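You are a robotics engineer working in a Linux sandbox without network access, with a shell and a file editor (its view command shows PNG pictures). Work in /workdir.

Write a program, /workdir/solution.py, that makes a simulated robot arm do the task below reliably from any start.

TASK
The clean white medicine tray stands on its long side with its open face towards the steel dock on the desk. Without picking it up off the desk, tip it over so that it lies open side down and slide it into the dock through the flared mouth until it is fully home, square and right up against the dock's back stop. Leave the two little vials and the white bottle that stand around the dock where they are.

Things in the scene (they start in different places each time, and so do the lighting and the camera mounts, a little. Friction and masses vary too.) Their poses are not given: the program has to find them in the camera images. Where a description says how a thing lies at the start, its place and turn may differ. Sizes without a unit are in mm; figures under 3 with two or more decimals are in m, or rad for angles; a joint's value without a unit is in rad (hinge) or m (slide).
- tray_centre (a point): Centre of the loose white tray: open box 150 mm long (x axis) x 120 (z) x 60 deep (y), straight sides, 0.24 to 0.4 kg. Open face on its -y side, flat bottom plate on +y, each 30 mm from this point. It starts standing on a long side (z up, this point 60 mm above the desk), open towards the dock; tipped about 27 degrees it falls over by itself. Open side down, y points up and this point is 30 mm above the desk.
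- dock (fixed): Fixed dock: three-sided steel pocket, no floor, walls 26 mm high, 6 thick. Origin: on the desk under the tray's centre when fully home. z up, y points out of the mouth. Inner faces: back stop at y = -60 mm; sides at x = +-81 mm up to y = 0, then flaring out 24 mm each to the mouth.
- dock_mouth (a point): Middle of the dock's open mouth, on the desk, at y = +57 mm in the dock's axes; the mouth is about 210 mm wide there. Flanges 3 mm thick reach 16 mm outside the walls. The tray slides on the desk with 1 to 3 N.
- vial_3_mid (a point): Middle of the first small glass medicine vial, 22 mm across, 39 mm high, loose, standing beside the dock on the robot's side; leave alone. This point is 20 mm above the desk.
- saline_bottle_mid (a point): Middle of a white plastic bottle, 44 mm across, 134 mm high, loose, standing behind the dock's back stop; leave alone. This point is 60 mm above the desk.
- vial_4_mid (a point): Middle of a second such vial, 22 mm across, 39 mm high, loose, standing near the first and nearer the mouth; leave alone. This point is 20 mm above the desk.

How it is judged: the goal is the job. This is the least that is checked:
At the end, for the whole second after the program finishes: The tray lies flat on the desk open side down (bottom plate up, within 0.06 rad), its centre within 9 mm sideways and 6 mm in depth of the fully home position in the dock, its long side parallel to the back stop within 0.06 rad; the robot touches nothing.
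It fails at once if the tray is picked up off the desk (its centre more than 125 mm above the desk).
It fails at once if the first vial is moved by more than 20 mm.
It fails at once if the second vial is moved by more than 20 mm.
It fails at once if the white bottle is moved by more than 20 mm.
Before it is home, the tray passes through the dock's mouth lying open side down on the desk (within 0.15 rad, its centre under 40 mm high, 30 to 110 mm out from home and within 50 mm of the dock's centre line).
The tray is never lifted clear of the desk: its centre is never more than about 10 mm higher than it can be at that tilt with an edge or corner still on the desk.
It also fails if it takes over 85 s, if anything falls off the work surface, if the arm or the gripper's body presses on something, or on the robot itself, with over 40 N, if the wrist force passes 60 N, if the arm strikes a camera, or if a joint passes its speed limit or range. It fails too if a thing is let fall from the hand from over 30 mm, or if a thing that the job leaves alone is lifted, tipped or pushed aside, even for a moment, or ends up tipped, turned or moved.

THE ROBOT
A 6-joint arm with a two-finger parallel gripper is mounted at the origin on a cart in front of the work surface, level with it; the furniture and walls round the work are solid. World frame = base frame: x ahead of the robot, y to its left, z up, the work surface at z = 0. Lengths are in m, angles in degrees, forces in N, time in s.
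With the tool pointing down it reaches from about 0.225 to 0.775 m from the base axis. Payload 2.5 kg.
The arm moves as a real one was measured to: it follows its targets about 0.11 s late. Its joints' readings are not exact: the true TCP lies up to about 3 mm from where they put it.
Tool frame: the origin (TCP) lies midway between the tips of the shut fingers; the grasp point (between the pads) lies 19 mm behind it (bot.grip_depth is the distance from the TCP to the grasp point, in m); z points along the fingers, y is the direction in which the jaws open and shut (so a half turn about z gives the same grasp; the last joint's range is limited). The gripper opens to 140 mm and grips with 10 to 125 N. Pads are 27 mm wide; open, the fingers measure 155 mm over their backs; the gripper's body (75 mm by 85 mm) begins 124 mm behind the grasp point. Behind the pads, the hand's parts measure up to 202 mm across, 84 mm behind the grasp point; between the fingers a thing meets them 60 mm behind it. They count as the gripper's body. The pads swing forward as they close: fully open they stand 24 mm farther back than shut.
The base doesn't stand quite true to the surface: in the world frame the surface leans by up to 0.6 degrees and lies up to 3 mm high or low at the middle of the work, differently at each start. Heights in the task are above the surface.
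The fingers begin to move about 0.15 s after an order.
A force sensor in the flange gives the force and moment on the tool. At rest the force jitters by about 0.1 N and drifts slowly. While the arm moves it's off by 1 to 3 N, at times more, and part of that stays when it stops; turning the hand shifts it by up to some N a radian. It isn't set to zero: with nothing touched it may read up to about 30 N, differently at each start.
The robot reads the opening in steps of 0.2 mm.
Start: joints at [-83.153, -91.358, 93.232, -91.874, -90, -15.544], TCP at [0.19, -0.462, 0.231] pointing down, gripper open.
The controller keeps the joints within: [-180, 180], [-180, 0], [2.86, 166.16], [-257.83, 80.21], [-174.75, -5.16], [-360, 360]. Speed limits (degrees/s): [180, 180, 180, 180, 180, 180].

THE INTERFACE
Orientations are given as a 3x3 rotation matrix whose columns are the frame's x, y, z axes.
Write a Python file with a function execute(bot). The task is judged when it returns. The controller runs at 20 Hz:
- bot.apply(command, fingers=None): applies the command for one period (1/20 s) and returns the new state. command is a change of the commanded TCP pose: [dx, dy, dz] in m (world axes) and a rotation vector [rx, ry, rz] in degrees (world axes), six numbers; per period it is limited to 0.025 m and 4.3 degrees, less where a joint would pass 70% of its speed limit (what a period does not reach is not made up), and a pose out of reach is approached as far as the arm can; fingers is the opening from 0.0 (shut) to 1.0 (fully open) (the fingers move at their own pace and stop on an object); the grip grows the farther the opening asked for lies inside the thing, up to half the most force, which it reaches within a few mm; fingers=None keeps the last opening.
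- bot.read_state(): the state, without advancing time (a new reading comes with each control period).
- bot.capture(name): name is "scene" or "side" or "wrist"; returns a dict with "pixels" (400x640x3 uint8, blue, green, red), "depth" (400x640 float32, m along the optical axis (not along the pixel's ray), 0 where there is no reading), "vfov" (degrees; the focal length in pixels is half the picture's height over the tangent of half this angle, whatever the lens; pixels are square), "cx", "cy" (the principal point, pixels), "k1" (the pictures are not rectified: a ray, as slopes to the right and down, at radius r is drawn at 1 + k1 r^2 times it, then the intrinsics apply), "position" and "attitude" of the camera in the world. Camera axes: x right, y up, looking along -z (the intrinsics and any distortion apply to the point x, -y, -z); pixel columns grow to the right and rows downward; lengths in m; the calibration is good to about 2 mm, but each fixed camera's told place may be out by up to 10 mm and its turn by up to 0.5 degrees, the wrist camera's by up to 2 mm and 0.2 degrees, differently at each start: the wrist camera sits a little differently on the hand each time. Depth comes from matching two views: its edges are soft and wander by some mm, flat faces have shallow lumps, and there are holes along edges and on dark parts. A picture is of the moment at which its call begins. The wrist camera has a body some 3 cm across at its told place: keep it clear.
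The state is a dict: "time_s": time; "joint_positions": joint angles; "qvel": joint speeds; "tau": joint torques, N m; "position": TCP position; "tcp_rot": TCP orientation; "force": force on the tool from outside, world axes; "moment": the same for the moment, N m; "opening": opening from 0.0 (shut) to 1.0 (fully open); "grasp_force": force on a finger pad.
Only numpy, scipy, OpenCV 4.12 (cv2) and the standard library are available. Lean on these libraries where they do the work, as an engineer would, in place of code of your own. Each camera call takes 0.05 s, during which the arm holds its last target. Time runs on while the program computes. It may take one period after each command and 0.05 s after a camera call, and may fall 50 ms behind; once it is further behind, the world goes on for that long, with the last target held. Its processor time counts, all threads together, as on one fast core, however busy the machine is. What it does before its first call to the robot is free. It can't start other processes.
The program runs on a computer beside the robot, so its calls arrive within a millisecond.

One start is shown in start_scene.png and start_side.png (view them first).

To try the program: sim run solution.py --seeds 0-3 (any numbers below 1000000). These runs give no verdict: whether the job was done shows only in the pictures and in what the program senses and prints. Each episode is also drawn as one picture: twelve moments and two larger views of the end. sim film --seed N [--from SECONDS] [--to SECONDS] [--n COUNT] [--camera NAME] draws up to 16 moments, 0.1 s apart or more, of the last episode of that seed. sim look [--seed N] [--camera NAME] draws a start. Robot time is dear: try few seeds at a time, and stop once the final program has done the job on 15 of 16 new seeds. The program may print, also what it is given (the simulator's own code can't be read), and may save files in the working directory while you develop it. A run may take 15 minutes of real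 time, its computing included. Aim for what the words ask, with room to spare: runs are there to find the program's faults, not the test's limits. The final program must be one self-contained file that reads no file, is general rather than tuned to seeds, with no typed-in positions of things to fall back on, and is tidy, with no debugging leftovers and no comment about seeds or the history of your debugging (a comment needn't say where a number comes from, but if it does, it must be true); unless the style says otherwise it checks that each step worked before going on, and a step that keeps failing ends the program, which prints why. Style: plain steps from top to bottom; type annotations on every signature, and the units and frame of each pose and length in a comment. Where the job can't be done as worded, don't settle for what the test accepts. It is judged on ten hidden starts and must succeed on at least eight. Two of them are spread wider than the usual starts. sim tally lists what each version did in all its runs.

View /workdir/start_scene.png

View /workdir/start_side.png

```bash
cd /workdir; ls -la; sim --help; sim run --help; sim look --help; sim film --help; nproc; python3 -V
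```

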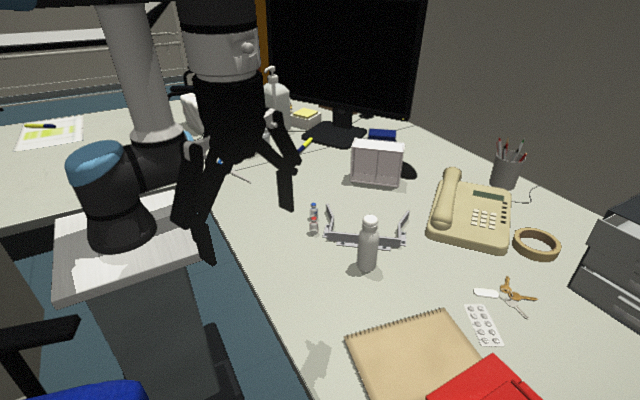

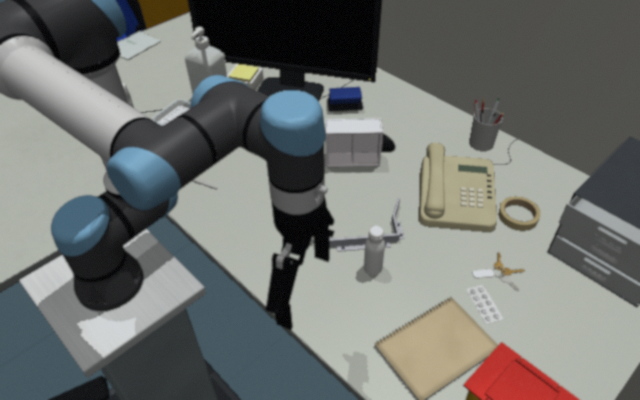

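```text
total 780
drwxr-xr-x  3 agent agent   4096 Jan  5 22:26 .
drwxr-xr-x 23 root  root    4096 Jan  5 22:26 ..
drwxr-xr-x  2 agent agent   4096 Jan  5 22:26 pics
-rw-r--r--  1 agent agent 456002 Jan  1  1970 start_scene.png
-rw-r--r--  1 agent agent 325622 Jan  1  1970 start_side.png
usage: sim [-h] {run,look,film,tally} ...

positional arguments:
  {run,look,film,tally}

options:
  -h, --help            show this help message and exit
usage: sim run [-h] [--seeds SEEDS] [--film] program

positional arguments:
  program

options:
  -h, --help     show this help message and exit
  --seeds SEEDS
  --film
usage: sim look [-h] [--seed SEED] [--camera CAMERA]

options:
  -h, --help       show this help message and exit
  --seed SEED
  --camera CAMERA
usage: sim film [-h] [--seed SEED] [--from START] [--to STOP] [--n N]
                [--camera CAMERA]

options:
  -h, --help       show this help message and exit
  --seed SEED
  --from START
  --to STOP
  --n N
  --camera CAMERA
4
Python 3.13.15
```

```bash
cd /workdir; for s in 1 2 3 4 5 6; do sim look --seed $s --camera scene; done; sim look --seed 1 --camera wrist; ls pics; python3 -c "import matplotlib; print(matplotlib.__version__)"; python3 -c "import cv2,scipy;print(cv2.__version__,scipy.__version__)"
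```

```text
picture: /workdir/pics/look_1.png
picture: /workdir/pics/look_2.png
picture: /workdir/pics/look_3.png
picture: /workdir/pics/look_4.png
picture: /workdir/pics/look_5.png
picture: /workdir/pics/look_6.png
picture: /workdir/pics/look_7.png
look_1.png
look_2.png
look_3.png
look_4.png
look_5.png
look_6.png
look_7.png
4.12.0 1.16.1
Traceback (most recent call last):
  File "<string>", line 1, in <module>
    import matplotlib; print(matplotlib.__version__)
    ^^^^^^^^^^^^^^^^^
ModuleNotFoundError: No module named 'matplotlib'
```

```bash
cd /workdir; python3 -c "
import cv2,numpy as np
im=[cv2.imread(f'pics/look_{i}.png') for i in range(1,8)]
print([i.shape for i in im])
cv2.imwrite('m.png',np.vstack([np.hstack(im[i:i+2]) for i in (0,2,4)]))"
```

View /workdir/m.png

View /workdir/pics/look_7.png

```text
[(400, 640, 3), (400, 640, 3), (400, 640, 3), (400, 640, 3), (400, 640, 3), (400, 640, 3), (400, 640, 3)]
```

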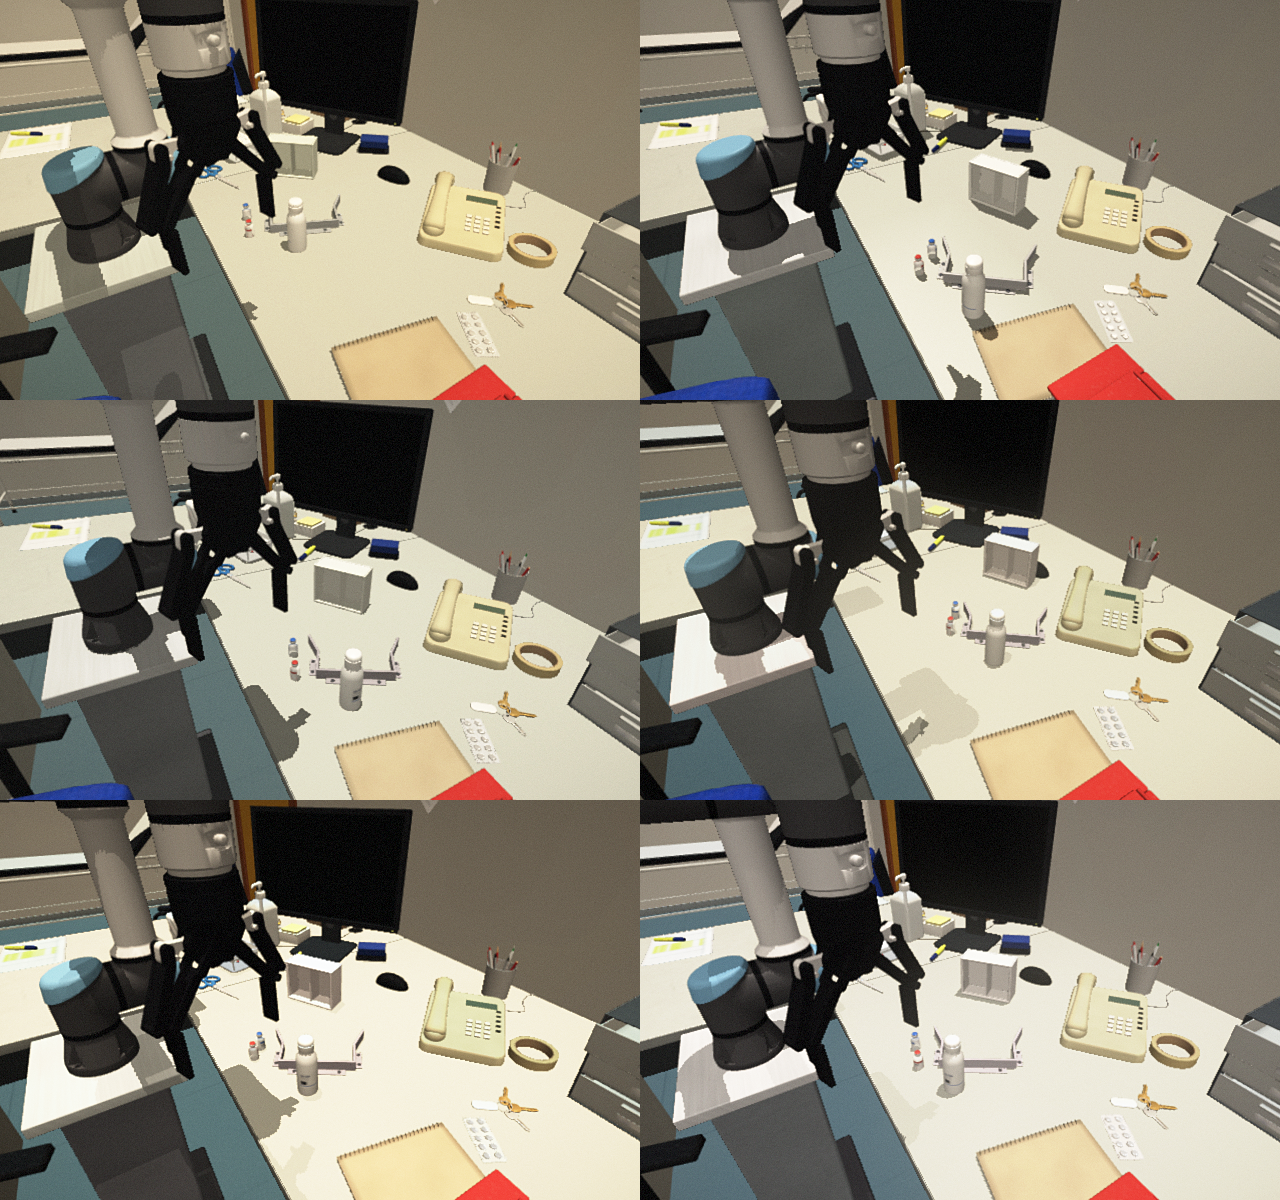

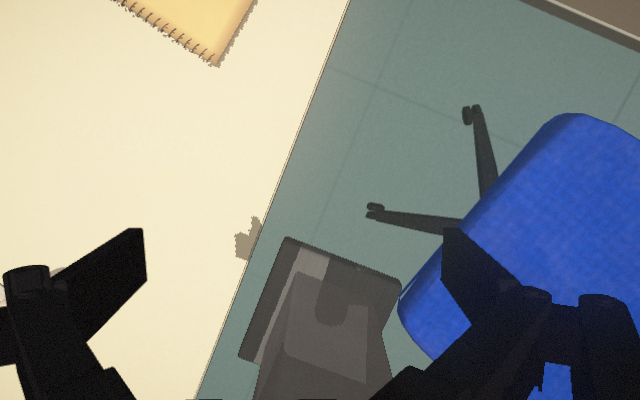

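```bash
cd /workdir; mkdir -p d; cat > p0.py <<'E'
import numpy as np, pickle
np.set_printoptions(precision=4,suppress=True)
def execute(bot):
    s=bot.read_state(); print(s)
    c={n:bot.capture(n) for n in("scene","side","wrist")}
    for n in c: print(n,{k:v for k,v in c[n].items() if k not in("pixels","depth")})
    pickle.dump((s,c),open("/workdir/d/p0.pkl","wb"))
E
sim run p0.py --seeds 1; ls d
```

```text
seed 1: ran (1.45 s)
  peaks (forces smoothed over 0.04 s; joint_speed as a share of its limit): {'wrist_N': 0.03, 'joint_speed': 0.0}
  printed:
    {'time_s': 0.0, 'joint_positions': array([-83.1536, -91.3581,  93.2317, -91.8738, -90.0002, -15.5441]), 'qvel': array([ 0.0034,  0.0097, -0.0251, -0.0273,  0.0844,  0.0354]), 'tau': array([  0.2261, -22.5227, -23.6768,  -2.6722,   0.056 ,   0.037 ]), 'position': array([ 0.1905, -0.4623,  0.2312]), 'tcp_rot': array([[ 0.3809, -0.9246, -0.    ],
           [-0.9246, -0.3809, -0.    ],
           [ 0.    ,  0.    , -1.    ]]), 'force': array([ 1.2363, -9.2193, -4.0086]), 'moment': array([0.0252, 0.0039, 0.0086]), 'grasp_force': 0.0, 'opening': 0.9995571428571428}
    scene {'vfov': 57.35452179286239, 'cx': 323.8341424852026, 'cy': 201.3011826591863, 'k1': 0.026412885780503638, 'position': array([ 0.1122, -0.868 ,  0.5607]), 'attitude': array([[ 0.8646,  0.2785, -0.4182],
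           [-0.5024,  0.4631, -0.7302],
           [-0.0097,  0.8414,  0.5403]])}
    side {'vfov': 40.677739909737966, 'cx': 319.7145717395338, 'cy': 206.18954249867562, 'k1': -0.02125276193092016, 'position': array([-0.1313, -0.8741,  1.0346]), 'attitude': array([[ 0.7228,  0.5212, -0.4538],
           [-0.691 ,  0.5325, -0.4889],
           [-0.0132,  0.6669,  0.745 ]])}
    wrist {'vfov': 48.67907291475171, 'cx': 318.4536635368228, 'cy': 197.9481350607259, 'k1': 0.012856288994156266, 'position': array([ 0.206 , -0.5296,  0.455 ]), 'attitude': array([[-0.9246,  0.3729,  0.0773],
           [-0.3808, -0.9051, -0.1891],
           [-0.0006, -0.2043,  0.9789]])}
1 run
p0.pkl
```

```bash
cd /workdir; cat > viz.py <<'E'
import numpy as np, cv2, pickle
def cloud(c):
    h,w=c['depth'].shape; f=h/2/np.tan(np.radians(c['vfov'])/2)
    u,v=np.meshgrid(np.arange(w),np.arange(h)); xd=(u-c['cx'])/f; yd=(v-c['cy'])/f
    x,y=xd.copy(),yd.copy()
    for _ in range(4):
        k=1+c['k1']*(x*x+y*y); x=xd/k;y=yd/k
    d=c['depth']; P=np.stack([x*d,-y*d,-d],-1)@c['attitude'].T+c['position']
    return P[d>0],c['pixels'][d>0]
def top(P,C,x0=0.1,x1=0.95,y0=-0.5,y1=0.55,r=0.002,zm=0.15):
    m=(P[:,0]>x0)&(P[:,0]<x1)&(P[:,1]>y0)&(P[:,1]<y1)&(P[:,2]<0.6)
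    P=P[m];C=C[m];o=np.argsort(P[:,2]);P=P[o];C=C[o]
    W=int((x1-x0)/r)+1;H=int((y1-y0)/r)+1
    i=((y1-P[:,1])/r).astype(int);j=((P[:,0]-x0)/r).astype(int)
    a=np.zeros((H,W,3),np.uint8);a[i,j]=C
    b=np.zeros((H,W,3),np.uint8);b[i,j]=cv2.applyColorMap(np.clip((P[:,2]+0.01)/(zm+0.01)*255,0,255).astype(np.uint8)[:,None],cv2.COLORMAP_TURBO)[:,0]
    for im in(a,b):
        for x in np.arange(np.ceil(x0*10),x1*10)/10: cv2.putText(im,f'|{x:.1f}',(int((x-x0)/r),12),0,.4,(255,255,255))
        for y in np.arange(np.ceil(y0*10),y1*10)/10: cv2.putText(im,f'_{y:.1f}',(0,int((y1-y)/r)),0,.4,(255,255,255))
    return np.hstack([a,b])
E
python3 -c "
from viz import *
s,c=pickle.load(open('d/p0.pkl','rb'))
cv2.imwrite('m.png',np.vstack([top(*cloud(c[n])) for n in('scene','side')]))"
```

View /workdir/m.png

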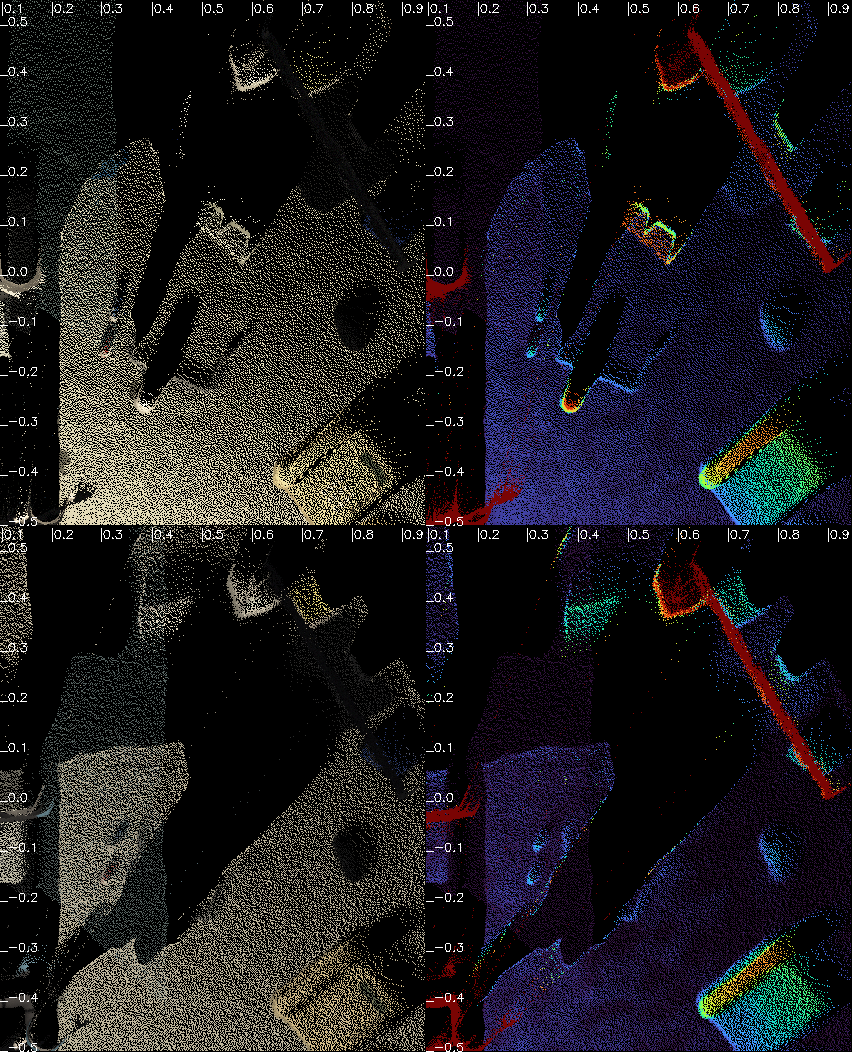

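```bash
cd /workdir; cat > p1.py <<'E'
import numpy as np, pickle, os
from scipy.spatial.transform import Rotation as Rot
np.set_printoptions(precision=4,suppress=True)
def down(yaw):
    c,s=np.cos(yaw),np.sin(yaw); return np.array([[c,s,0],[s,-c,0],[0,0,-1.]])
def move(bot,p,yaw,f=None):
    s=bot.read_state(); d=np.array(p)-s['position']; r=Rot.from_matrix(down(np.radians(yaw))@s['tcp_rot'].T).as_rotvec(degrees=True)
    n=int(max(np.linalg.norm(d)/0.25,np.linalg.norm(r)/45,0.5)*20)
    u=np.diff((1-np.cos(np.linspace(0,np.pi,n+1)))/2)
    for k in u: bot.apply(np.r_[d*k,r*k],f)
    for _ in range(8): s=bot.apply(np.zeros(6))
    print(round(s['time_s'],2),s['position']-p,s['joint_positions'],s['force'],s['opening'])
def execute(bot):
    out=[]
    for p,yaw,f in(((0.42,-0.15,0.36),-180,1),((0.48,-0.12,0.36),-125,1),((0.5,-0.12,0.18),-125,0.6)):
        move(bot,p,yaw,f)
        out.append((bot.read_state(),{n:bot.capture(n) for n in("scene","side","wrist")}))
    pickle.dump(out,open(f"/workdir/d/p1_{len(os.listdir('/workdir/d'))}.pkl","wb"))
E
sim run p1.py --seeds 1-2; sim run p1.py --seeds 4; ls d pics
python3 -c "
from viz import *
import glob
rows=[]
for f in sorted(glob.glob('d/p1_*')):
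    o=pickle.load(open(f,'rb'))
    rows.append(np.hstack([c['wrist']['pixels'] for s,c in o]))
cv2.imwrite('m.png',np.vstack(rows))
cv2.imwrite('m2.png',np.vstack([top(*cloud(c['wrist']),x0=.25,x1=.95,y0=-.45,y1=.15,r=.0012) for s,c in o]))
"
```

View /workdir/m.png

View /workdir/m2.png

```text
seed 1: ran (7.3 s)
  peaks (forces smoothed over 0.04 s; joint_speed as a share of its limit): {'wrist_N': 2.09, 'joint_speed': 0.57}
  printed:
    2.85 [-0.  0. -0.] [-37.1387 -96.5182  78.9059 -72.3866 -90.0002 142.859 ] [-9.4093 -4.9705 -4.2349] 0.9995571428571428
    4.6 [-0. -0. -0.] [-29.7503 -89.7582  72.5667 -72.808  -90.0002  95.2531] [-5.6077 -9.7952 -4.7127] 0.9995571428571428
    5.85 [-0.  0. -0.] [-28.6007 -88.6918  98.0913 -99.3963 -89.9988  96.3979] [-5.5972 -9.7909 -3.6263] 0.5999714285714285
seed 2: ran (7.3 s)
  peaks (forces smoothed over 0.04 s; joint_speed as a share of its limit): {'wrist_N': 2.1, 'joint_speed': 0.57}
  printed:
    2.85 [-0. -0.  0.] [-37.14   -96.5189  78.9039 -72.3859 -90.0002 142.859 ] [ -4.3718  -4.0636 -13.7801] 0.9995571428571428
    4.6 [-0.  0. -0.] [-29.7496 -89.7575  72.566  -72.8074 -90.0002  95.2517] [ -1.3744  -4.6762 -12.9207] 0.9995571428571428
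    5.85 [-0. -0.  0.] [-28.6021 -88.6925  98.0913 -99.3963 -90.0002  96.3985] [ -2.4151  -5.2985 -12.8836] 0.5999714285714285
seed 1 drawn, picture: /workdir/pics/film_3_1.png
seed 2 drawn, picture: /workdir/pics/film_3_2.png
2 run
seed 4: ran (7.3 s)
  peaks (forces smoothed over 0.04 s; joint_speed as a share of its limit): {'wrist_N': 2.09, 'joint_speed': 0.57}
  printed:
    2.85 [-0.  0. -0.] [-37.1387 -96.5175  78.9059 -72.3859 -89.9995 142.859 ] [-8.4732  7.4684 -3.3129] 0.9995571428571428
    4.6 [-0. -0. -0.] [-29.7503 -89.7575  72.5653 -72.8067 -90.0002  95.2524] [-11.5302   3.4965  -3.595 ] 0.9995571428571428
    5.85 [-0.  0. -0.] [-28.6014 -88.6925  98.092  -99.3969 -90.0002  96.3992] [-11.6845   4.3761  -3.3158] 0.5999714285714285
seed 4 drawn, picture: /workdir/pics/film_4_4.png
1 run
d:
p0.pkl
p1_1.pkl
p1_2.pkl
p1_3.pkl

pics:
film_3_1.png
film_3_2.png
film_4_4.png
look_1.png
look_2.png
look_3.png
look_4.png
look_5.png
look_6.png
look_7.png
```

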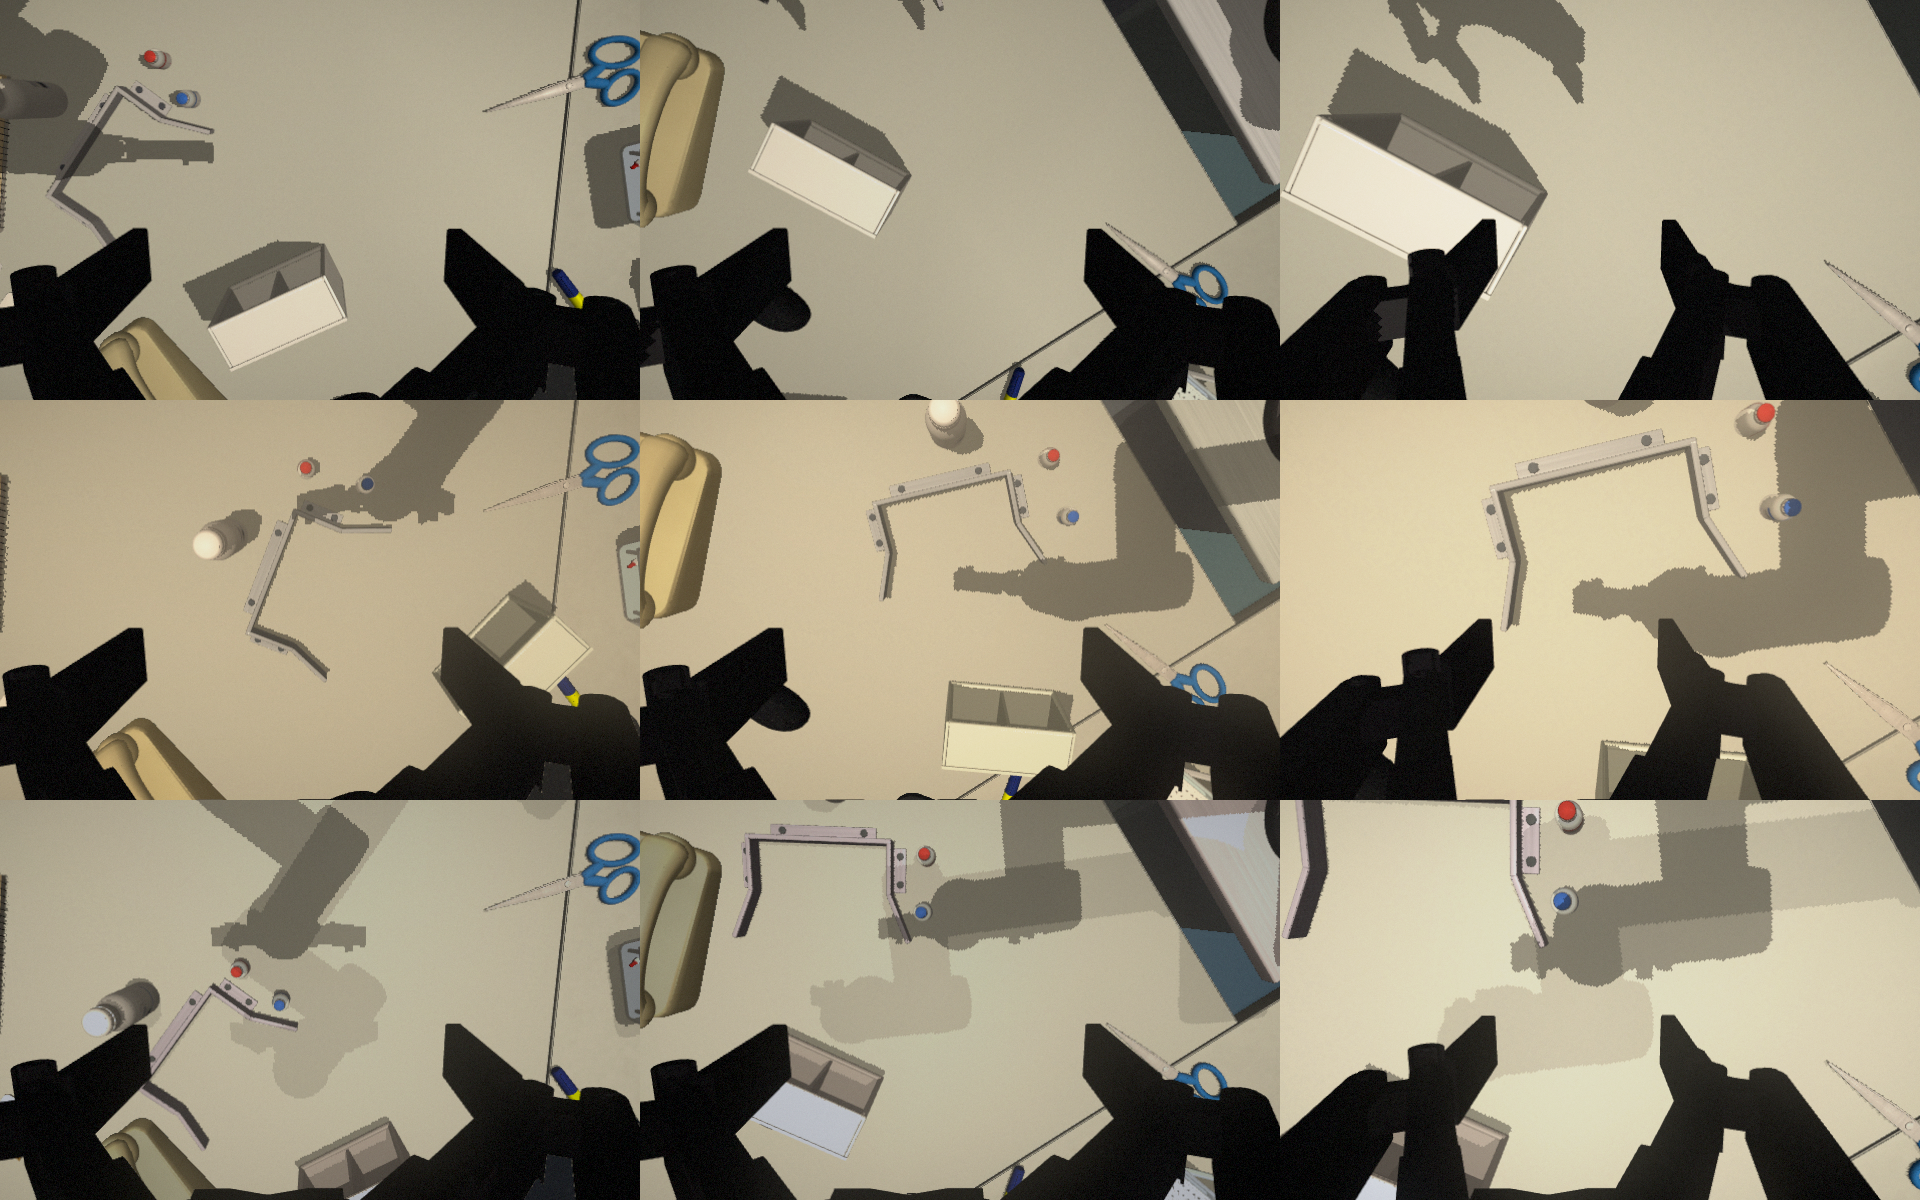

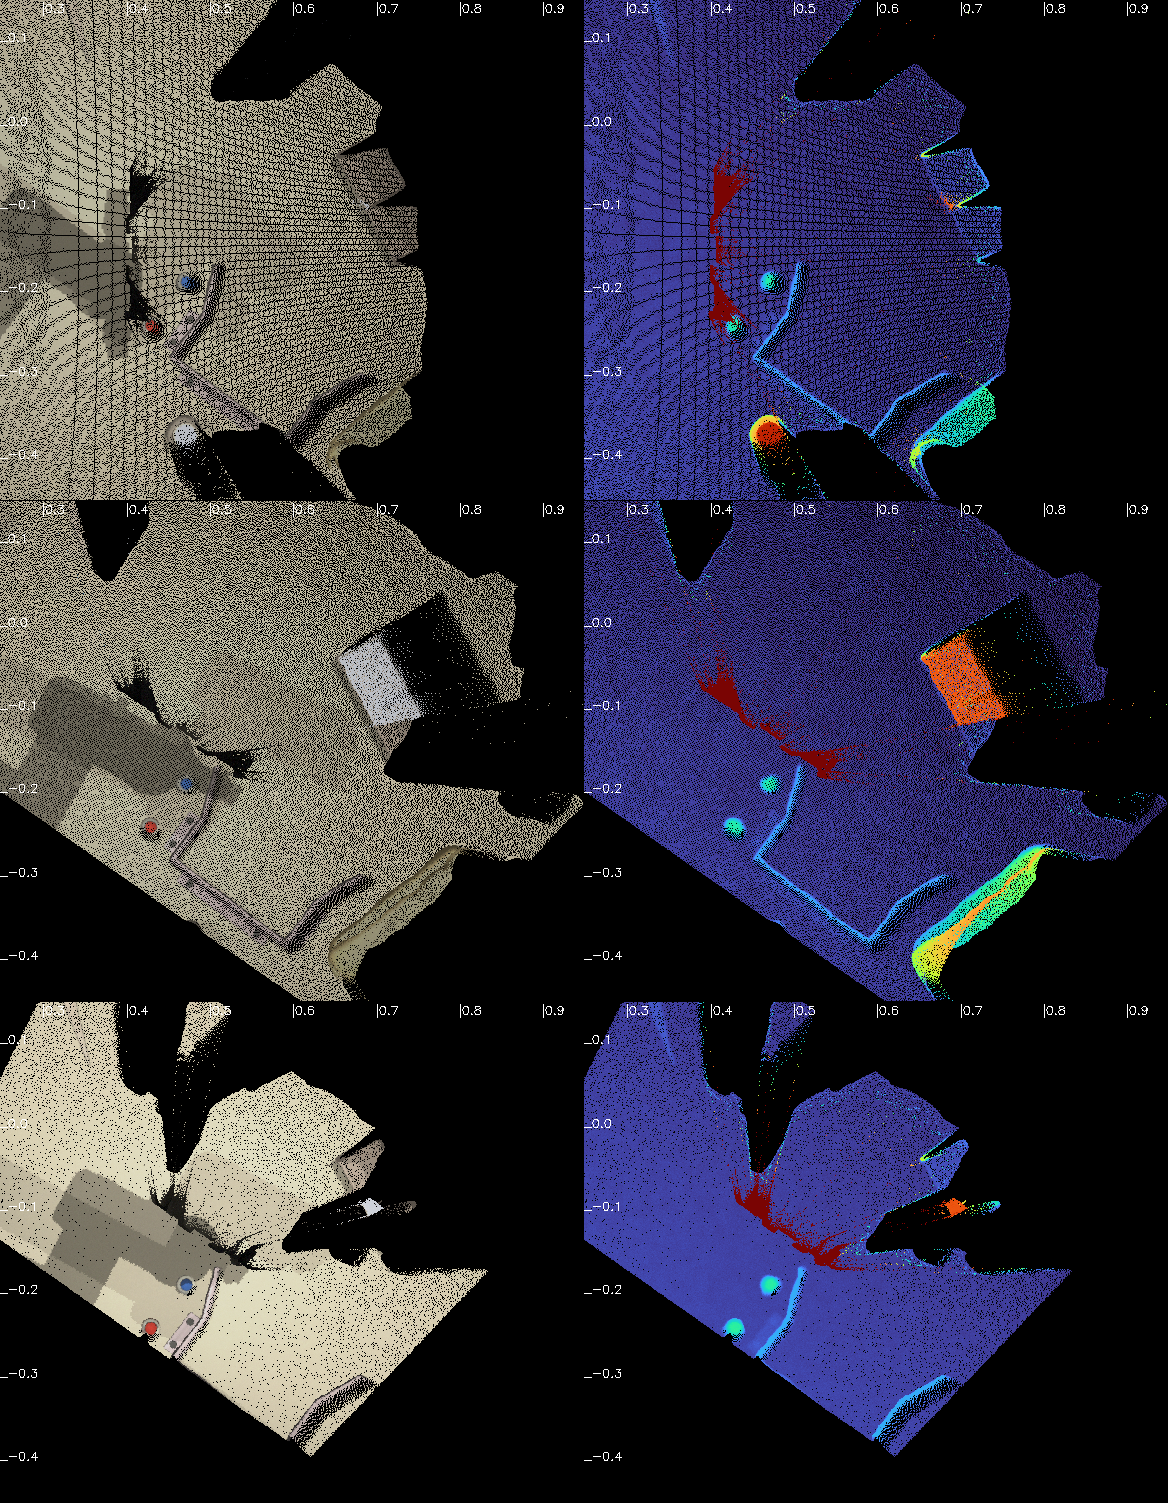

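```bash
cd /workdir; cat > solution.py <<'E'
"""Tip the medicine tray open side down and slide it home into the dock.

The standing tray is first slid onto the dock's centre line, so that it falls in line with the
mouth and clear of the vials. One pad tips it over, and two spread fingers push it home.

Units are m, rad, N and s unless a comment says otherwise. A "pose" is [x, y, yaw] in the plane
of the desk, yaw being the direction of the x axis. The dock's y axis points out of its mouth.
The tray's x axis runs along its long side and its y axis points away from the dock. A "hand pose"
is the TCP's [x, y, z, yaw] in the world frame, with the tool pointing down. "desk" is [a, b, c]
of the desk's plane z = a x + b y + c in the world frame.
"""
from typing import Any, NamedTuple

import cv2
import numpy as np
from scipy.optimize import least_squares
from scipy.spatial.transform import Rotation

Array = np.ndarray


class Box(NamedTuple):
    """The tray's size, m: along the x and y axes of its pose, and up from the desk."""
    length: float
    depth: float
    height: float


class StepFailed(Exception):
    """A step did not work; the message says why."""


STANDING = Box(0.150, 0.060, 0.120)
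LYING = Box(0.150, 0.120, 0.060)

# Middle line of the dock's walls: m, dock frame.
DOCK_WALLS = np.array([[-0.108, 0.057], [-0.084, 0.0], [-0.084, -0.063],
                       [0.084, -0.063], [0.084, 0.0], [0.108, 0.057]])

# Hand poses (m, rad, world frame) from which the wrist camera covers the work area.
SURVEY_POSES = np.array([[0.42, -0.32, 0.33, -2.2], [0.51, -0.17, 0.33, -2.2], [0.57, 0.0, 0.33, -2.2]])

MAP_CORNER = np.array([0.15, -0.65])  # m, world frame: corner of the plan view of the desk
MAP_SHAPE = (500, 400)                # cells along world y and x
CELL = 0.002                          # m, side of a cell

PERIOD = 0.05           # s
MAX_GAP = 0.140         # m between the pads, fully open
STRADDLE_GAP = 0.112    # m between the pads: the falling tray misses the front finger
PUSH_GAP = 0.085        # m between the pads when both push the lying tray
PAD_HALF_WIDTH = 0.0135  # m, along tool x
TRAVEL_Z = 0.24         # m, world frame: TCP height that clears the tray and the bottle
BUMP_FORCE = 15.0       # N: more than this stops any move
SEAT_FORCE = 9.0        # N: well above sliding friction, so the tray has met the back stop
TRIES = 3


# ---------------------------------------------------------------- plane geometry

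def wrap(angle: float) -> float:
    """The same angle (rad) between -pi and pi."""
    return (angle + np.pi) % (2 * np.pi) - np.pi


def axes(yaw: float) -> Array:
    """The x and y axes, as columns, of a frame turned by yaw (rad)."""
    return np.array([[np.cos(yaw), -np.sin(yaw)], [np.sin(yaw), np.cos(yaw)]])


def to_local(frame: Array, xy: Array) -> Array:
    """World points (m) in the frame of a world pose."""
    return (xy - frame[:2]) @ axes(frame[2])


def offset(frame: Array, y: float, yaw: float = 0.0) -> Array:
    """The world pose y (m) along the frame's y axis, turned by yaw (rad)."""
    return np.r_[frame[:2] + y * axes(frame[2])[:, 1], frame[2] + yaw]


def relative(frame: Array, pose: Array) -> Array:
    """A world pose in the frame of another (m, rad)."""
    return np.r_[to_local(frame, pose[:2]), wrap(pose[2] - frame[2])]


def box_distance(pose: Array, box: Box, xy: Array) -> Array:
    """Distance (m) of world points from the footprint of the box at a world pose."""
    outside = np.abs(to_local(pose, xy)) - [box.length / 2, box.depth / 2]
    return np.linalg.norm(np.maximum(outside, 0.0), axis=1)


def wall_distance(dock: Array, xy: Array) -> Array:
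    """Distance (m) of world points from the middle line of the walls of a dock at a world pose."""
    along = np.diff(DOCK_WALLS, axis=0)
    to_point = to_local(dock, xy)[:, None] - DOCK_WALLS[:-1]
    share = np.clip((to_point * along).sum(axis=2) / (along ** 2).sum(axis=1), 0.0, 1.0)
    return np.linalg.norm(to_point - share[..., None] * along, axis=2).min(axis=1)


# ---------------------------------------------------------------- seeing

def capture_points(bot: Any) -> Array:
    """The wrist camera's depth picture as points (m, world frame), less those smeared over edges."""
    shot = bot.capture("wrist")
    depth = shot["depth"]
    window = np.ones((3, 3), np.uint8)
    jump = cv2.dilate(depth, window) - cv2.erode(np.where(depth > 0, depth, depth.max()), window)
    rows, columns = np.nonzero((depth > 0) & (jump < 0.025))
    focal = depth.shape[0] / 2 / np.tan(np.radians(shot["vfov"]) / 2)  # pixels
    lens = np.array([[focal, 0, shot["cx"]], [0, focal, shot["cy"]], [0, 0, 1]])
    pixels = np.c_[columns, rows].astype(float)[:, None]
    slopes = cv2.undistortPoints(pixels, lens, np.array([shot["k1"], 0, 0, 0]))[:, 0]
    rays = np.c_[slopes[:, 0], -slopes[:, 1], -np.ones(len(rows))]  # camera frame
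    return (rays * depth[rows, columns, None]) @ shot["attitude"].T + shot["position"]


def fit_desk(points: Array) -> Array:
    """The desk's plane through world points (m)."""
    low = points[np.abs(points[:, 2]) < 0.015][::40]
    if len(low) < 500:
        raise StepFailed("the desk was not seen")
    return least_squares(lambda desk: heights(desk, low), np.zeros(3), loss="cauchy", f_scale=0.001).x


def heights(desk: Array, points: Array) -> Array:
    """Heights (m) of world points above the desk."""
    return points[:, 2] - points[:, :2] @ desk[:2] - desk[2]


def layer(desk: Array, points: Array, low: float, high: float) -> Array:
    """World x, y (m) of the points between two heights (m) above the desk."""
    height = heights(desk, points)
    return points[(height > low) & (height < high), :2]


def plan_view(xy: Array) -> Array:
    """A map of the desk, 1 in the cells that hold one of the world points (m)."""
    cells = np.round((xy - MAP_CORNER) / CELL).astype(int)
    cells = cells[((cells >= 0) & (cells < MAP_SHAPE[::-1])).all(axis=1)]
    view = np.zeros(MAP_SHAPE, np.uint8)
    view[cells[:, 1], cells[:, 0]] = 1
    return view


def solid_view(xy: Array) -> Array:
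    """The plan view of world points (m), with pinholes filled and specks removed."""
    return cv2.medianBlur(plan_view(xy), 3)


def search_dock(desk: Array, points: Array) -> Array:
    """The dock's rough world pose: where its outline best fits low walls with bare desk between."""
    walls = plan_view(layer(desk, points, 0.014, 0.033)).astype(np.float32)
    things = plan_view(layer(desk, points, 0.010, 0.150)).astype(np.float32)
    half = 66  # cells from a template's centre to its edge
    best_score, best_pose = -np.inf, np.zeros(3)
    for yaw in np.radians(np.arange(-180, 180, 5)):
        outline = [np.round(DOCK_WALLS @ axes(yaw).T / CELL + half).astype(np.int32)]
        blank = np.zeros((2 * half + 1, 2 * half + 1), np.float32)
        rim = cv2.polylines(blank.copy(), outline, False, 1.0, 3)
        floor = cv2.polylines(cv2.fillPoly(blank, outline, 1.0), outline, False, 0.0, 11)
        score = (cv2.matchTemplate(walls, rim / rim.sum(), cv2.TM_CCORR)
                 - cv2.matchTemplate(things, floor / floor.sum(), cv2.TM_CCORR))
        _, peak, _, cell = cv2.minMaxLoc(score)
        if peak > best_score:
            best_score, best_pose = peak, np.r_[MAP_CORNER + (np.array(cell) + half) * CELL, yaw]
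    return best_pose


def fit_dock(desk: Array, points: Array, guess: Array) -> Array | None:
    """The dock's world pose, fitted to the tops of its walls; None if they are not at the guess."""
    tops = layer(desk, points, 0.019, 0.032)
    tops = tops[wall_distance(guess, tops) < 0.012]
    if len(tops) < 200:
        return None
    dock = least_squares(wall_distance, guess, args=(tops,), loss="soft_l1", f_scale=0.003).x
    stations = np.linspace(DOCK_WALLS[:-1], DOCK_WALLS[1:], 8).reshape(-1, 1, 2)  # m, dock frame
    seen = np.linalg.norm(stations - to_local(dock, tops), axis=2).min(axis=1) < 0.004
    return dock if seen.mean() > 0.75 else None


def fit_tray(desk: Array, points: Array, dock: Array, box: Box) -> Array | None:
    """The tray's world pose from a closed top face of the box's size and height; None if none."""
    view = solid_view(layer(desk, points, box.height - 0.008, box.height + 0.008))
    count, labels, stats, _ = cv2.connectedComponentsWithStats(view)
    for label in range(1, count):
        if stats[label, cv2.CC_STAT_AREA] * CELL ** 2 < 0.75 * box.length * box.depth:
            continue
        contours, _ = cv2.findContours(np.uint8(labels == label), cv2.RETR_EXTERNAL, cv2.CHAIN_APPROX_NONE)
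        centre, sides, degrees = cv2.minAreaRect(contours[0])
        if np.abs(np.sort(sides) * CELL - [box.depth, box.length]).max() > 0.015:
            continue
        yaw = np.radians(degrees if sides[0] > sides[1] else degrees + 90)
        guess = np.r_[MAP_CORNER + np.array(centre) * CELL, yaw, box.length / 2, box.depth / 2]
        edge = MAP_CORNER + contours[0][:, 0] * CELL  # m, world frame
        tray = least_squares(outline_error, guess, args=(edge,), loss="soft_l1", f_scale=0.002).x[:3]
        if to_local(tray, offset(dock, -LYING.depth)[:2])[1] > 0:
            tray[2] = wrap(tray[2] + np.pi)
        return tray
    return None


def outline_error(rectangle: Array, xy: Array) -> Array:
    """How far (m) world points lie outside a rectangle: its world pose, then its half sides (m)."""
    return (np.abs(to_local(rectangle[:3], xy)) - rectangle[3:]).max(axis=1)


def find_obstacles(desk: Array, points: Array, tray: Array, box: Box) -> Array:
    """World x, y (m) of whatever stands on the desk around the tray."""
    xy = MAP_CORNER + np.argwhere(solid_view(layer(desk, points, 0.007, 0.150)))[:, ::-1] * CELL
    distance = box_distance(tray, box, xy)
    return xy[(distance > 0.008) & (distance < 0.2)]


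# ---------------------------------------------------------------- moving

def hand_pose(bot: Any) -> Array:
    """The present hand pose (m, rad, world frame)."""
    state = bot.read_state()
    return np.r_[state["position"], np.arctan2(state["tcp_rot"][1, 0], state["tcp_rot"][0, 0])]


def fingertips_at(desk: Array, pose: Array, height: float, gap: float) -> Array:
    """The hand pose over a world pose with the fingertips, gap (m) apart, height (m) above the desk."""
    setback = 0.024 * (gap / MAX_GAP) ** 2  # m, along tool z: the pads swing back as they open
    return np.r_[pose[:2], pose[:2] @ desk[:2] + desk[2] + height - setback, pose[2]]


def hold(bot: Any, seconds: float) -> None:
    """Keep the arm's target where it is."""
    for _ in range(round(seconds / PERIOD)):
        bot.apply(np.zeros(6))


def set_gap(bot: Any, gap: float, speed: float = 0.15) -> None:
    """Bring the pads gap (m) apart, at speed (m/s)."""
    start = bot.read_state()["opening"] * MAX_GAP
    for between in np.linspace(start, gap, 2 + int(abs(gap - start) / speed / PERIOD))[1:]:
        bot.apply(np.zeros(6), between / MAX_GAP)
    hold(bot, 0.35)


def steps_to(bot: Any, goal: Array, speed: float, turn_speed: float = 1.0, eased: bool = True) -> Array:
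    """Commands for a straight move to a hand pose, at mean speeds in m/s and rad/s."""
    state = bot.read_state()
    shift = goal[:3] - state["position"]  # m, world frame
    attitude = Rotation.from_euler("xz", [np.pi, goal[3]])
    turn = (attitude * Rotation.from_matrix(state["tcp_rot"]).inv()).as_rotvec()  # rad, world frame
    seconds = max(np.linalg.norm(shift) / speed, np.linalg.norm(turn) / turn_speed, 0.3)
    progress = np.linspace(0.0, 1.0, 2 + int(seconds / PERIOD))
    if eased:
        progress = (1 - np.cos(np.pi * progress)) / 2
    return np.outer(np.diff(progress), np.r_[shift, np.degrees(turn)])


def run_until_contact(bot: Any, steps: Array, limit: float) -> bool:
    """Apply the commands; stop and return True if the force changes by more than limit (N)."""
    unloaded = bot.read_state()["force"]
    for index, step in enumerate(steps):
        if np.linalg.norm(bot.apply(step)["force"] - unloaded) > limit:
            # The arm lags its target: take back the commands that it has not yet carried out.
            bot.apply(-steps[max(index - 1, 0):index + 1].sum(axis=0))
            hold(bot, 0.3)
            return True
    hold(bot, 0.3)
    return False


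def move(bot: Any, goal: Array, speed: float = 0.22) -> None:
    """Move straight to a hand pose at a mean speed (m/s); meeting something firm is a failure."""
    if run_until_contact(bot, steps_to(bot, goal, speed), BUMP_FORCE):
        raise StepFailed(f"the hand met something at {np.round(hand_pose(bot)[:3], 3)} m")


def withdraw(bot: Any, goal: Array, speed: float) -> None:
    """Move away from a contact to a hand pose at a mean speed (m/s), whatever the force does."""
    for step in steps_to(bot, goal, speed):
        bot.apply(step)
    hold(bot, 0.25)


def rise(bot: Any) -> None:
    """Go straight up to travel height."""
    x, y, z, yaw = hand_pose(bot)
    if z < TRAVEL_Z - 0.005:
        withdraw(bot, np.array([x, y, TRAVEL_Z, yaw]), 0.18)


def look_at(bot: Any, pose: Array) -> Array:
    """Points (m, world frame) seen from above a world pose, with the hand turned to its yaw."""
    rise(bot)
    bot.apply(np.zeros(6), 1.0)
    xy = pose[:2] - 0.035 * axes(pose[2])[:, 0]  # m, world frame: the camera sits out along tool x
    move(bot, np.r_[xy, TRAVEL_Z, pose[2]])
    return capture_points(bot)


# ---------------------------------------------------------------- the steps of the job

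def survey(bot: Any) -> Array:
    """Points (m, world frame) over the whole work area."""
    views = []
    for pose in SURVEY_POSES:
        move(bot, pose)
        views.append(capture_points(bot))
    return np.vstack(views)


def measure_dock(bot: Any, desk: Array, guess: Array) -> Array:
    """The dock's world pose, from right above its guessed world pose."""
    for attempt in range(TRIES):
        dock = fit_dock(desk, look_at(bot, offset(guess, 0.0, -0.5 * attempt)), guess)
        if dock is not None:
            return dock
    raise StepFailed("the dock was not found")


def measure_tray(bot: Any, desk: Array, dock: Array, view: Array) -> tuple[Array, Box, Array]:
    """From above the world pose view: the tray's world pose, how it lies, and the world points seen."""
    for attempt in range(TRIES):
        points = look_at(bot, offset(view, 0.0, -0.5 * attempt))
        for box in (STANDING, LYING):
            tray = fit_tray(desk, points, dock, box)
            if tray is not None:
                return tray, box, points
    raise StepFailed("the tray was seen neither standing nor lying open side down")


def plan_slide(dock: Array, tray: Array, box: Box, obstacles: Array) -> list[Array]:
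    """World poses that take the tray to the dock's centre line, keeping off the obstacles (m, world)."""
    # m along dock y: from here outwards the tray, once it lies, is wholly outside the mouth.
    nearest = 0.215 if box == STANDING else 0.135
    margin = 0.025  # m of clearance beyond which more is of no use
    best_cost, best_path = np.inf, []
    for lead in (0.0, 0.02, 0.04):  # m straight ahead, away from things behind, before it turns
        for extra in np.arange(0.0, 0.08, 0.01):  # m farther out along dock y
            via, goal = offset(tray, -lead), offset(dock, nearest + extra)
            goal[2] = tray[2] + wrap(goal[2] - tray[2])
            gaps = np.array([box_distance(pose, box, obstacles).min(initial=margin)
                             for pose in np.linspace(via, goal, 15)])
            cost = 20 * (2 * margin - gaps.min() - gaps.mean()) + lead + abs(extra - 0.03)
            if gaps.min() > 0.003 and cost < best_cost:
                best_cost, best_path = cost, [via, goal] if lead else [goal]
    if not best_path:
        raise StepFailed("there is no clear way to slide the tray in line with the dock")
    return best_path


def slide(bot: Any, desk: Array, tray: Array, box: Box, path: list[Array]) -> None:
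    """Pinch the tray and steer it through the world poses of path, keeping it pressed on the desk."""
    height = box.height - 0.025  # m above the desk, of the fingertips
    open_gap = STRADDLE_GAP if box == STANDING else MAX_GAP
    move(bot, np.r_[tray[:2], TRAVEL_Z, tray[2]])
    set_gap(bot, open_gap)
    move(bot, fingertips_at(desk, tray, height, box.depth), 0.1)
    unloaded = bot.read_state()["force"]
    set_gap(bot, box.depth + 0.012)
    set_gap(bot, box.depth - 0.004, 0.02)
    state = bot.read_state()
    if abs(state["opening"] * MAX_GAP - box.depth) < 0.008 and state["grasp_force"] > 3.0:
        for pose in path:
            drag(bot, desk, pose, unloaded)
    set_gap(bot, box.depth + 0.008, 0.02)
    set_gap(bot, open_gap)


def drag(bot: Any, desk: Array, pose: Array, unloaded: Array) -> None:
    """Take the pinched tray along the desk to a world pose; unloaded is the free hand's force (N)."""
    press, gain = 3.0, 1e-5  # N down on the desk; m of world z per N of error and period
    start = hand_pose(bot)
    goal = np.r_[pose[:2], start[2] + (pose[:2] - start[:2]) @ desk[:2], pose[2]]
    pause = np.zeros((8, 6))
    for step in np.vstack([pause, steps_to(bot, goal, 0.03, 0.2), pause]):
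        force = bot.read_state()["force"] - unloaded
        if np.linalg.norm(force[:2]) > BUMP_FORCE:
            set_gap(bot, MAX_GAP)
            raise StepFailed("the tray caught on something while being lined up")
        step[2] += gain * (force[2] - press)
        bot.apply(step)


def line_up(bot: Any, desk: Array, dock: Array, view: Array, scene: Array) -> tuple[Array, Box]:
    """Get the tray under the world pose view square on the dock's centre line; return its world pose."""
    for attempt in range(TRIES + 1):
        tray, box, points = measure_tray(bot, desk, dock, view)
        x, y, yaw = relative(dock, tray)  # m, rad, dock frame
        if abs(x) < 0.008 and abs(yaw) < 0.06 and (box == LYING or y > 0.210):
            return tray, box
        if attempt < TRIES:
            path = plan_slide(dock, tray, box, find_obstacles(desk, np.vstack([scene, points]), tray, box))
            slide(bot, desk, tray, box, path)
            view = path[-1]
    raise StepFailed("the tray would not line up with the dock")


def tip(bot: Any, desk: Array, tray: Array) -> None:
    """Roll the tray, standing at a world pose, over its front bottom edge with the rear pad."""
    height = 0.100  # m above the desk, where the pad's tip meets the bottom plate
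    tilts = np.linspace(0.0, np.radians(42), 60)
    # That spot's arc about the edge: m, tray frame.
    arc_y = -STANDING.depth / 2 + STANDING.depth * np.cos(tilts) - height * np.sin(tilts)
    arc_z = STANDING.depth * np.sin(tilts) + height * np.cos(tilts)
    arc = np.array([fingertips_at(desk, offset(tray, y - STRADDLE_GAP / 2), z, STRADDLE_GAP)
                    for y, z in zip(arc_y, arc_z)])
    move(bot, np.r_[tray[:2], TRAVEL_Z, tray[2]])
    set_gap(bot, STRADDLE_GAP)
    move(bot, fingertips_at(desk, offset(tray, -0.010), height, STRADDLE_GAP), 0.1)
    move(bot, arc[0], 0.025)
    steps = np.pad(np.diff(arc[:, :3], axis=0), ((0, 0), (0, 3)))
    if run_until_contact(bot, steps, BUMP_FORCE):
        raise StepFailed("the tray resisted being tipped")
    hold(bot, 0.4)


def push_home(bot: Any, desk: Array, dock: Array, tray: Array) -> bool:
    """Push the tray, lying at a world pose, into the dock; True if it came up against something."""
    height = 0.015  # m above the desk, of the fingertips
    reach = LYING.depth / 2 + PAD_HALF_WIDTH  # m along tray y from its centre to the pushing TCP

    def behind(pose: Array, y: float) -> Array:
        """The hand pose y (m) short of touching the back of a tray at a world pose."""
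        return fingertips_at(desk, offset(pose, reach + y, -np.pi / 2), height, PUSH_GAP)

    start = behind(tray, 0.015)
    move(bot, np.r_[start[:2], TRAVEL_Z, start[3]])
    set_gap(bot, PUSH_GAP)
    move(bot, start, 0.1)
    blocked = run_until_contact(bot, steps_to(bot, behind(dock, 0.012), 0.035), SEAT_FORCE)
    if not blocked:
        creep = steps_to(bot, behind(dock, -0.010), 0.005, eased=False)
        blocked = run_until_contact(bot, creep, SEAT_FORCE)
    withdraw(bot, hand_pose(bot) + np.r_[0.015 * axes(dock[2])[:, 1], 0.0, 0.0], 0.02)
    return blocked


def do_job(bot: Any) -> None:
    """The whole job; raises StepFailed if a step keeps failing."""
    # 1. Find the desk, the dock and the standing tray (world frame).
    scene = survey(bot)
    desk = fit_desk(scene)
    dock = measure_dock(bot, desk, search_dock(desk, scene))
    tray = fit_tray(desk, scene, dock, STANDING)
    if tray is None:
        raise StepFailed("the standing tray was not found")
    scene = scene[box_distance(tray, STANDING, scene[:, :2]) > 0.015]

    # 2. Slide it, still standing, in line with the dock.
    tray, box = line_up(bot, desk, dock, tray, scene)

    # 3. Tip it over, and see that it lies bottom up and still in line.
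    for _ in range(TRIES):
        tip(bot, desk, tray)
        landing = offset(tray, -(STANDING.depth + LYING.depth) / 2, -np.pi / 2)
        tray, box = line_up(bot, desk, dock, landing, scene)
        if box == LYING:
            break
    else:
        raise StepFailed("the tray would not tip over")

    # 4. Push it against the back stop, and see that it is home.
    for _ in range(TRIES):
        seated = push_home(bot, desk, dock, tray)
        tray, box, _ = measure_tray(bot, desk, dock, offset(dock, 0.0, -np.pi / 2))
        x, y, yaw = relative(dock, tray)  # m, rad, dock frame
        print(f"Tray from home: {1000 * x:.1f} mm sideways, {1000 * y:.1f} mm out, {yaw:.3f} rad askew.")
        if seated and box == LYING and abs(x) < 0.008 and abs(y) < 0.004 and abs(yaw) < 0.04:
            return
    raise StepFailed("the tray would not go fully home")


def execute(bot: Any) -> None:
    """Do the job, or stop with the hand raised and print why."""
    try:
        do_job(bot)
        print("Done: the tray is home.")
    except StepFailed as failure:
        print(f"Stopped: {failure}.")
        rise(bot)
E
cat > hooks.py <<'E'

# ---- development wrapper
import pickle, os
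np.set_printoptions(precision=4,suppress=True,linewidth=160)
_execute=execute
class W:
    def __init__(s,b): s.b=b; s.log=[]; s.caps=[]; s.ev=[]
    def apply(s,c,f=None):
        st=s.b.apply(c,f); s.log.append(np.r_[st['time_s'],st['position'],st['force'],st['opening'],st['grasp_force'],st['joint_positions']]); return st
    def read_state(s): return s.b.read_state()
    def capture(s,n):
        c=s.b.capture(n); s.caps.append(c); return c
def _trace(name,w,fmt):
    f=globals()[name]
    def g(*a,**k):
        t=w.read_state()['time_s']; i=len(w.log); r=f(*a,**k); t1=w.read_state()['time_s']; w.ev.append((name,t,t1))
        print(f"{t:.1f}-{t1:.1f} {name}",fmt(a,r,np.array(w.log[i:]))); return r
    globals()[name]=g
def execute(bot):
    w=W(bot)
    _trace('fit_desk',w,lambda a,r,L:r)
    _trace('measure_dock',w,lambda a,r,L:(r,relative(r,a[2])))
    _trace('measure_tray',w,lambda a,r,L:(r[0],'rel',relative(a[2],r[0]),r[1].height))
    _trace('plan_slide',w,lambda a,r,L:([relative(a[0],p) for p in r],'gaps',np.array([box_distance(p,a[2],a[3]).min(initial=1) for p in [a[1]]+r])))
    _trace('drag',w,lambda a,r,L:('Fz',np.percentile(L[8:,6]-a[3][2],[0,50,100]),'Fxy',round(float(np.linalg.norm(L[:,4:6]-a[3][:2],axis=1).max()),1),'grip',L[-1,7:9]))
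    _trace('tip',w,lambda a,r,L:np.abs(L[:,4:7]-L[0,4:7]).max(0))
    _trace('push_home',w,lambda a,r,L:(r,np.abs(L[:,4:7]-L[0,4:7]).max(0),'tcp y',round(float(to_local(a[2],L[:,1:3])[40:,1].min()),4)))
    try: _execute(w)
    finally:
        n=f"/workdir/d/r_{int(w.caps[0]['cx']*1e4)%100000}.pkl"; print(n)
        pickle.dump((np.array(w.log),w.caps,w.ev),open(n,'wb'))
E
cat > off.py <<'E'
import pickle,glob,time
from solution import *
np.set_printoptions(precision=4,suppress=True)
class B:
    def __init__(s,c): s.c=c
    def capture(s,n): return s.c
if __name__=='__main__':
  for f in sorted(glob.glob('d/p1_*')):
    o=pickle.load(open(f,'rb')); t=time.process_time()
    V=[capture_points(B(c['wrist'])) for s,c in o]; P=np.vstack(V[:2]); t1=time.process_time()
    desk=fit_desk(P); g=search_dock(desk,P); t2=time.process_time()
    print(desk,g,t1-t,t2-t1)
    for v in V+[P]: print('  ',fit_desk(v),fit_dock(desk,v,g),fit_tray(desk,v,g,STANDING))
E
python3 off.py
```

```text
[0.0011 0.0051 0.0006] [ 0.436  -0.388  -0.6109] 0.280855788 0.548491729
   [0.001  0.0054 0.0006] [ 0.4362 -0.3856 -0.6437] [ 0.5954 -0.1856 -1.1107]
   [0.001  0.0043 0.0006] None [ 0.5943 -0.1864 -1.119 ]
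   [0.0009 0.0043 0.0009] None [ 0.5959 -0.1874 -1.1193]
   [0.0011 0.0051 0.0006] [ 0.4362 -0.3856 -0.6434] [ 0.5951 -0.1859 -1.1102]
[-0.0075 -0.004   0.0019] [ 0.46   -0.142  -0.4363] 0.3318231759999999 0.5118002230000003
   [-0.0084 -0.0042  0.0022] [ 0.4593 -0.1416 -0.3877] None
   [-0.0068 -0.0034  0.0017] [ 0.4612 -0.1414 -0.3856] [ 0.5444  0.0912 -0.6757]
   [-0.0068 -0.0035  0.0025] [ 0.4617 -0.1408 -0.3888] None
   [-0.0075 -0.004   0.0019] [ 0.4603 -0.1415 -0.3866] [ 0.5438  0.0921 -0.6858]
[-0.0048 -0.0051  0.0005] [ 0.564  -0.282  -0.6109] 0.30150901799999996 0.5290305279999998
   [-0.0054 -0.0053  0.0008] [ 0.5616 -0.2785 -0.6441] None
   [-0.0042 -0.0048  0.0003] [ 0.562  -0.2796 -0.6453] None
   [-0.0043 -0.0046  0.0016] None None
   [-0.0048 -0.0051  0.0005] [ 0.5618 -0.2792 -0.6451] None
```

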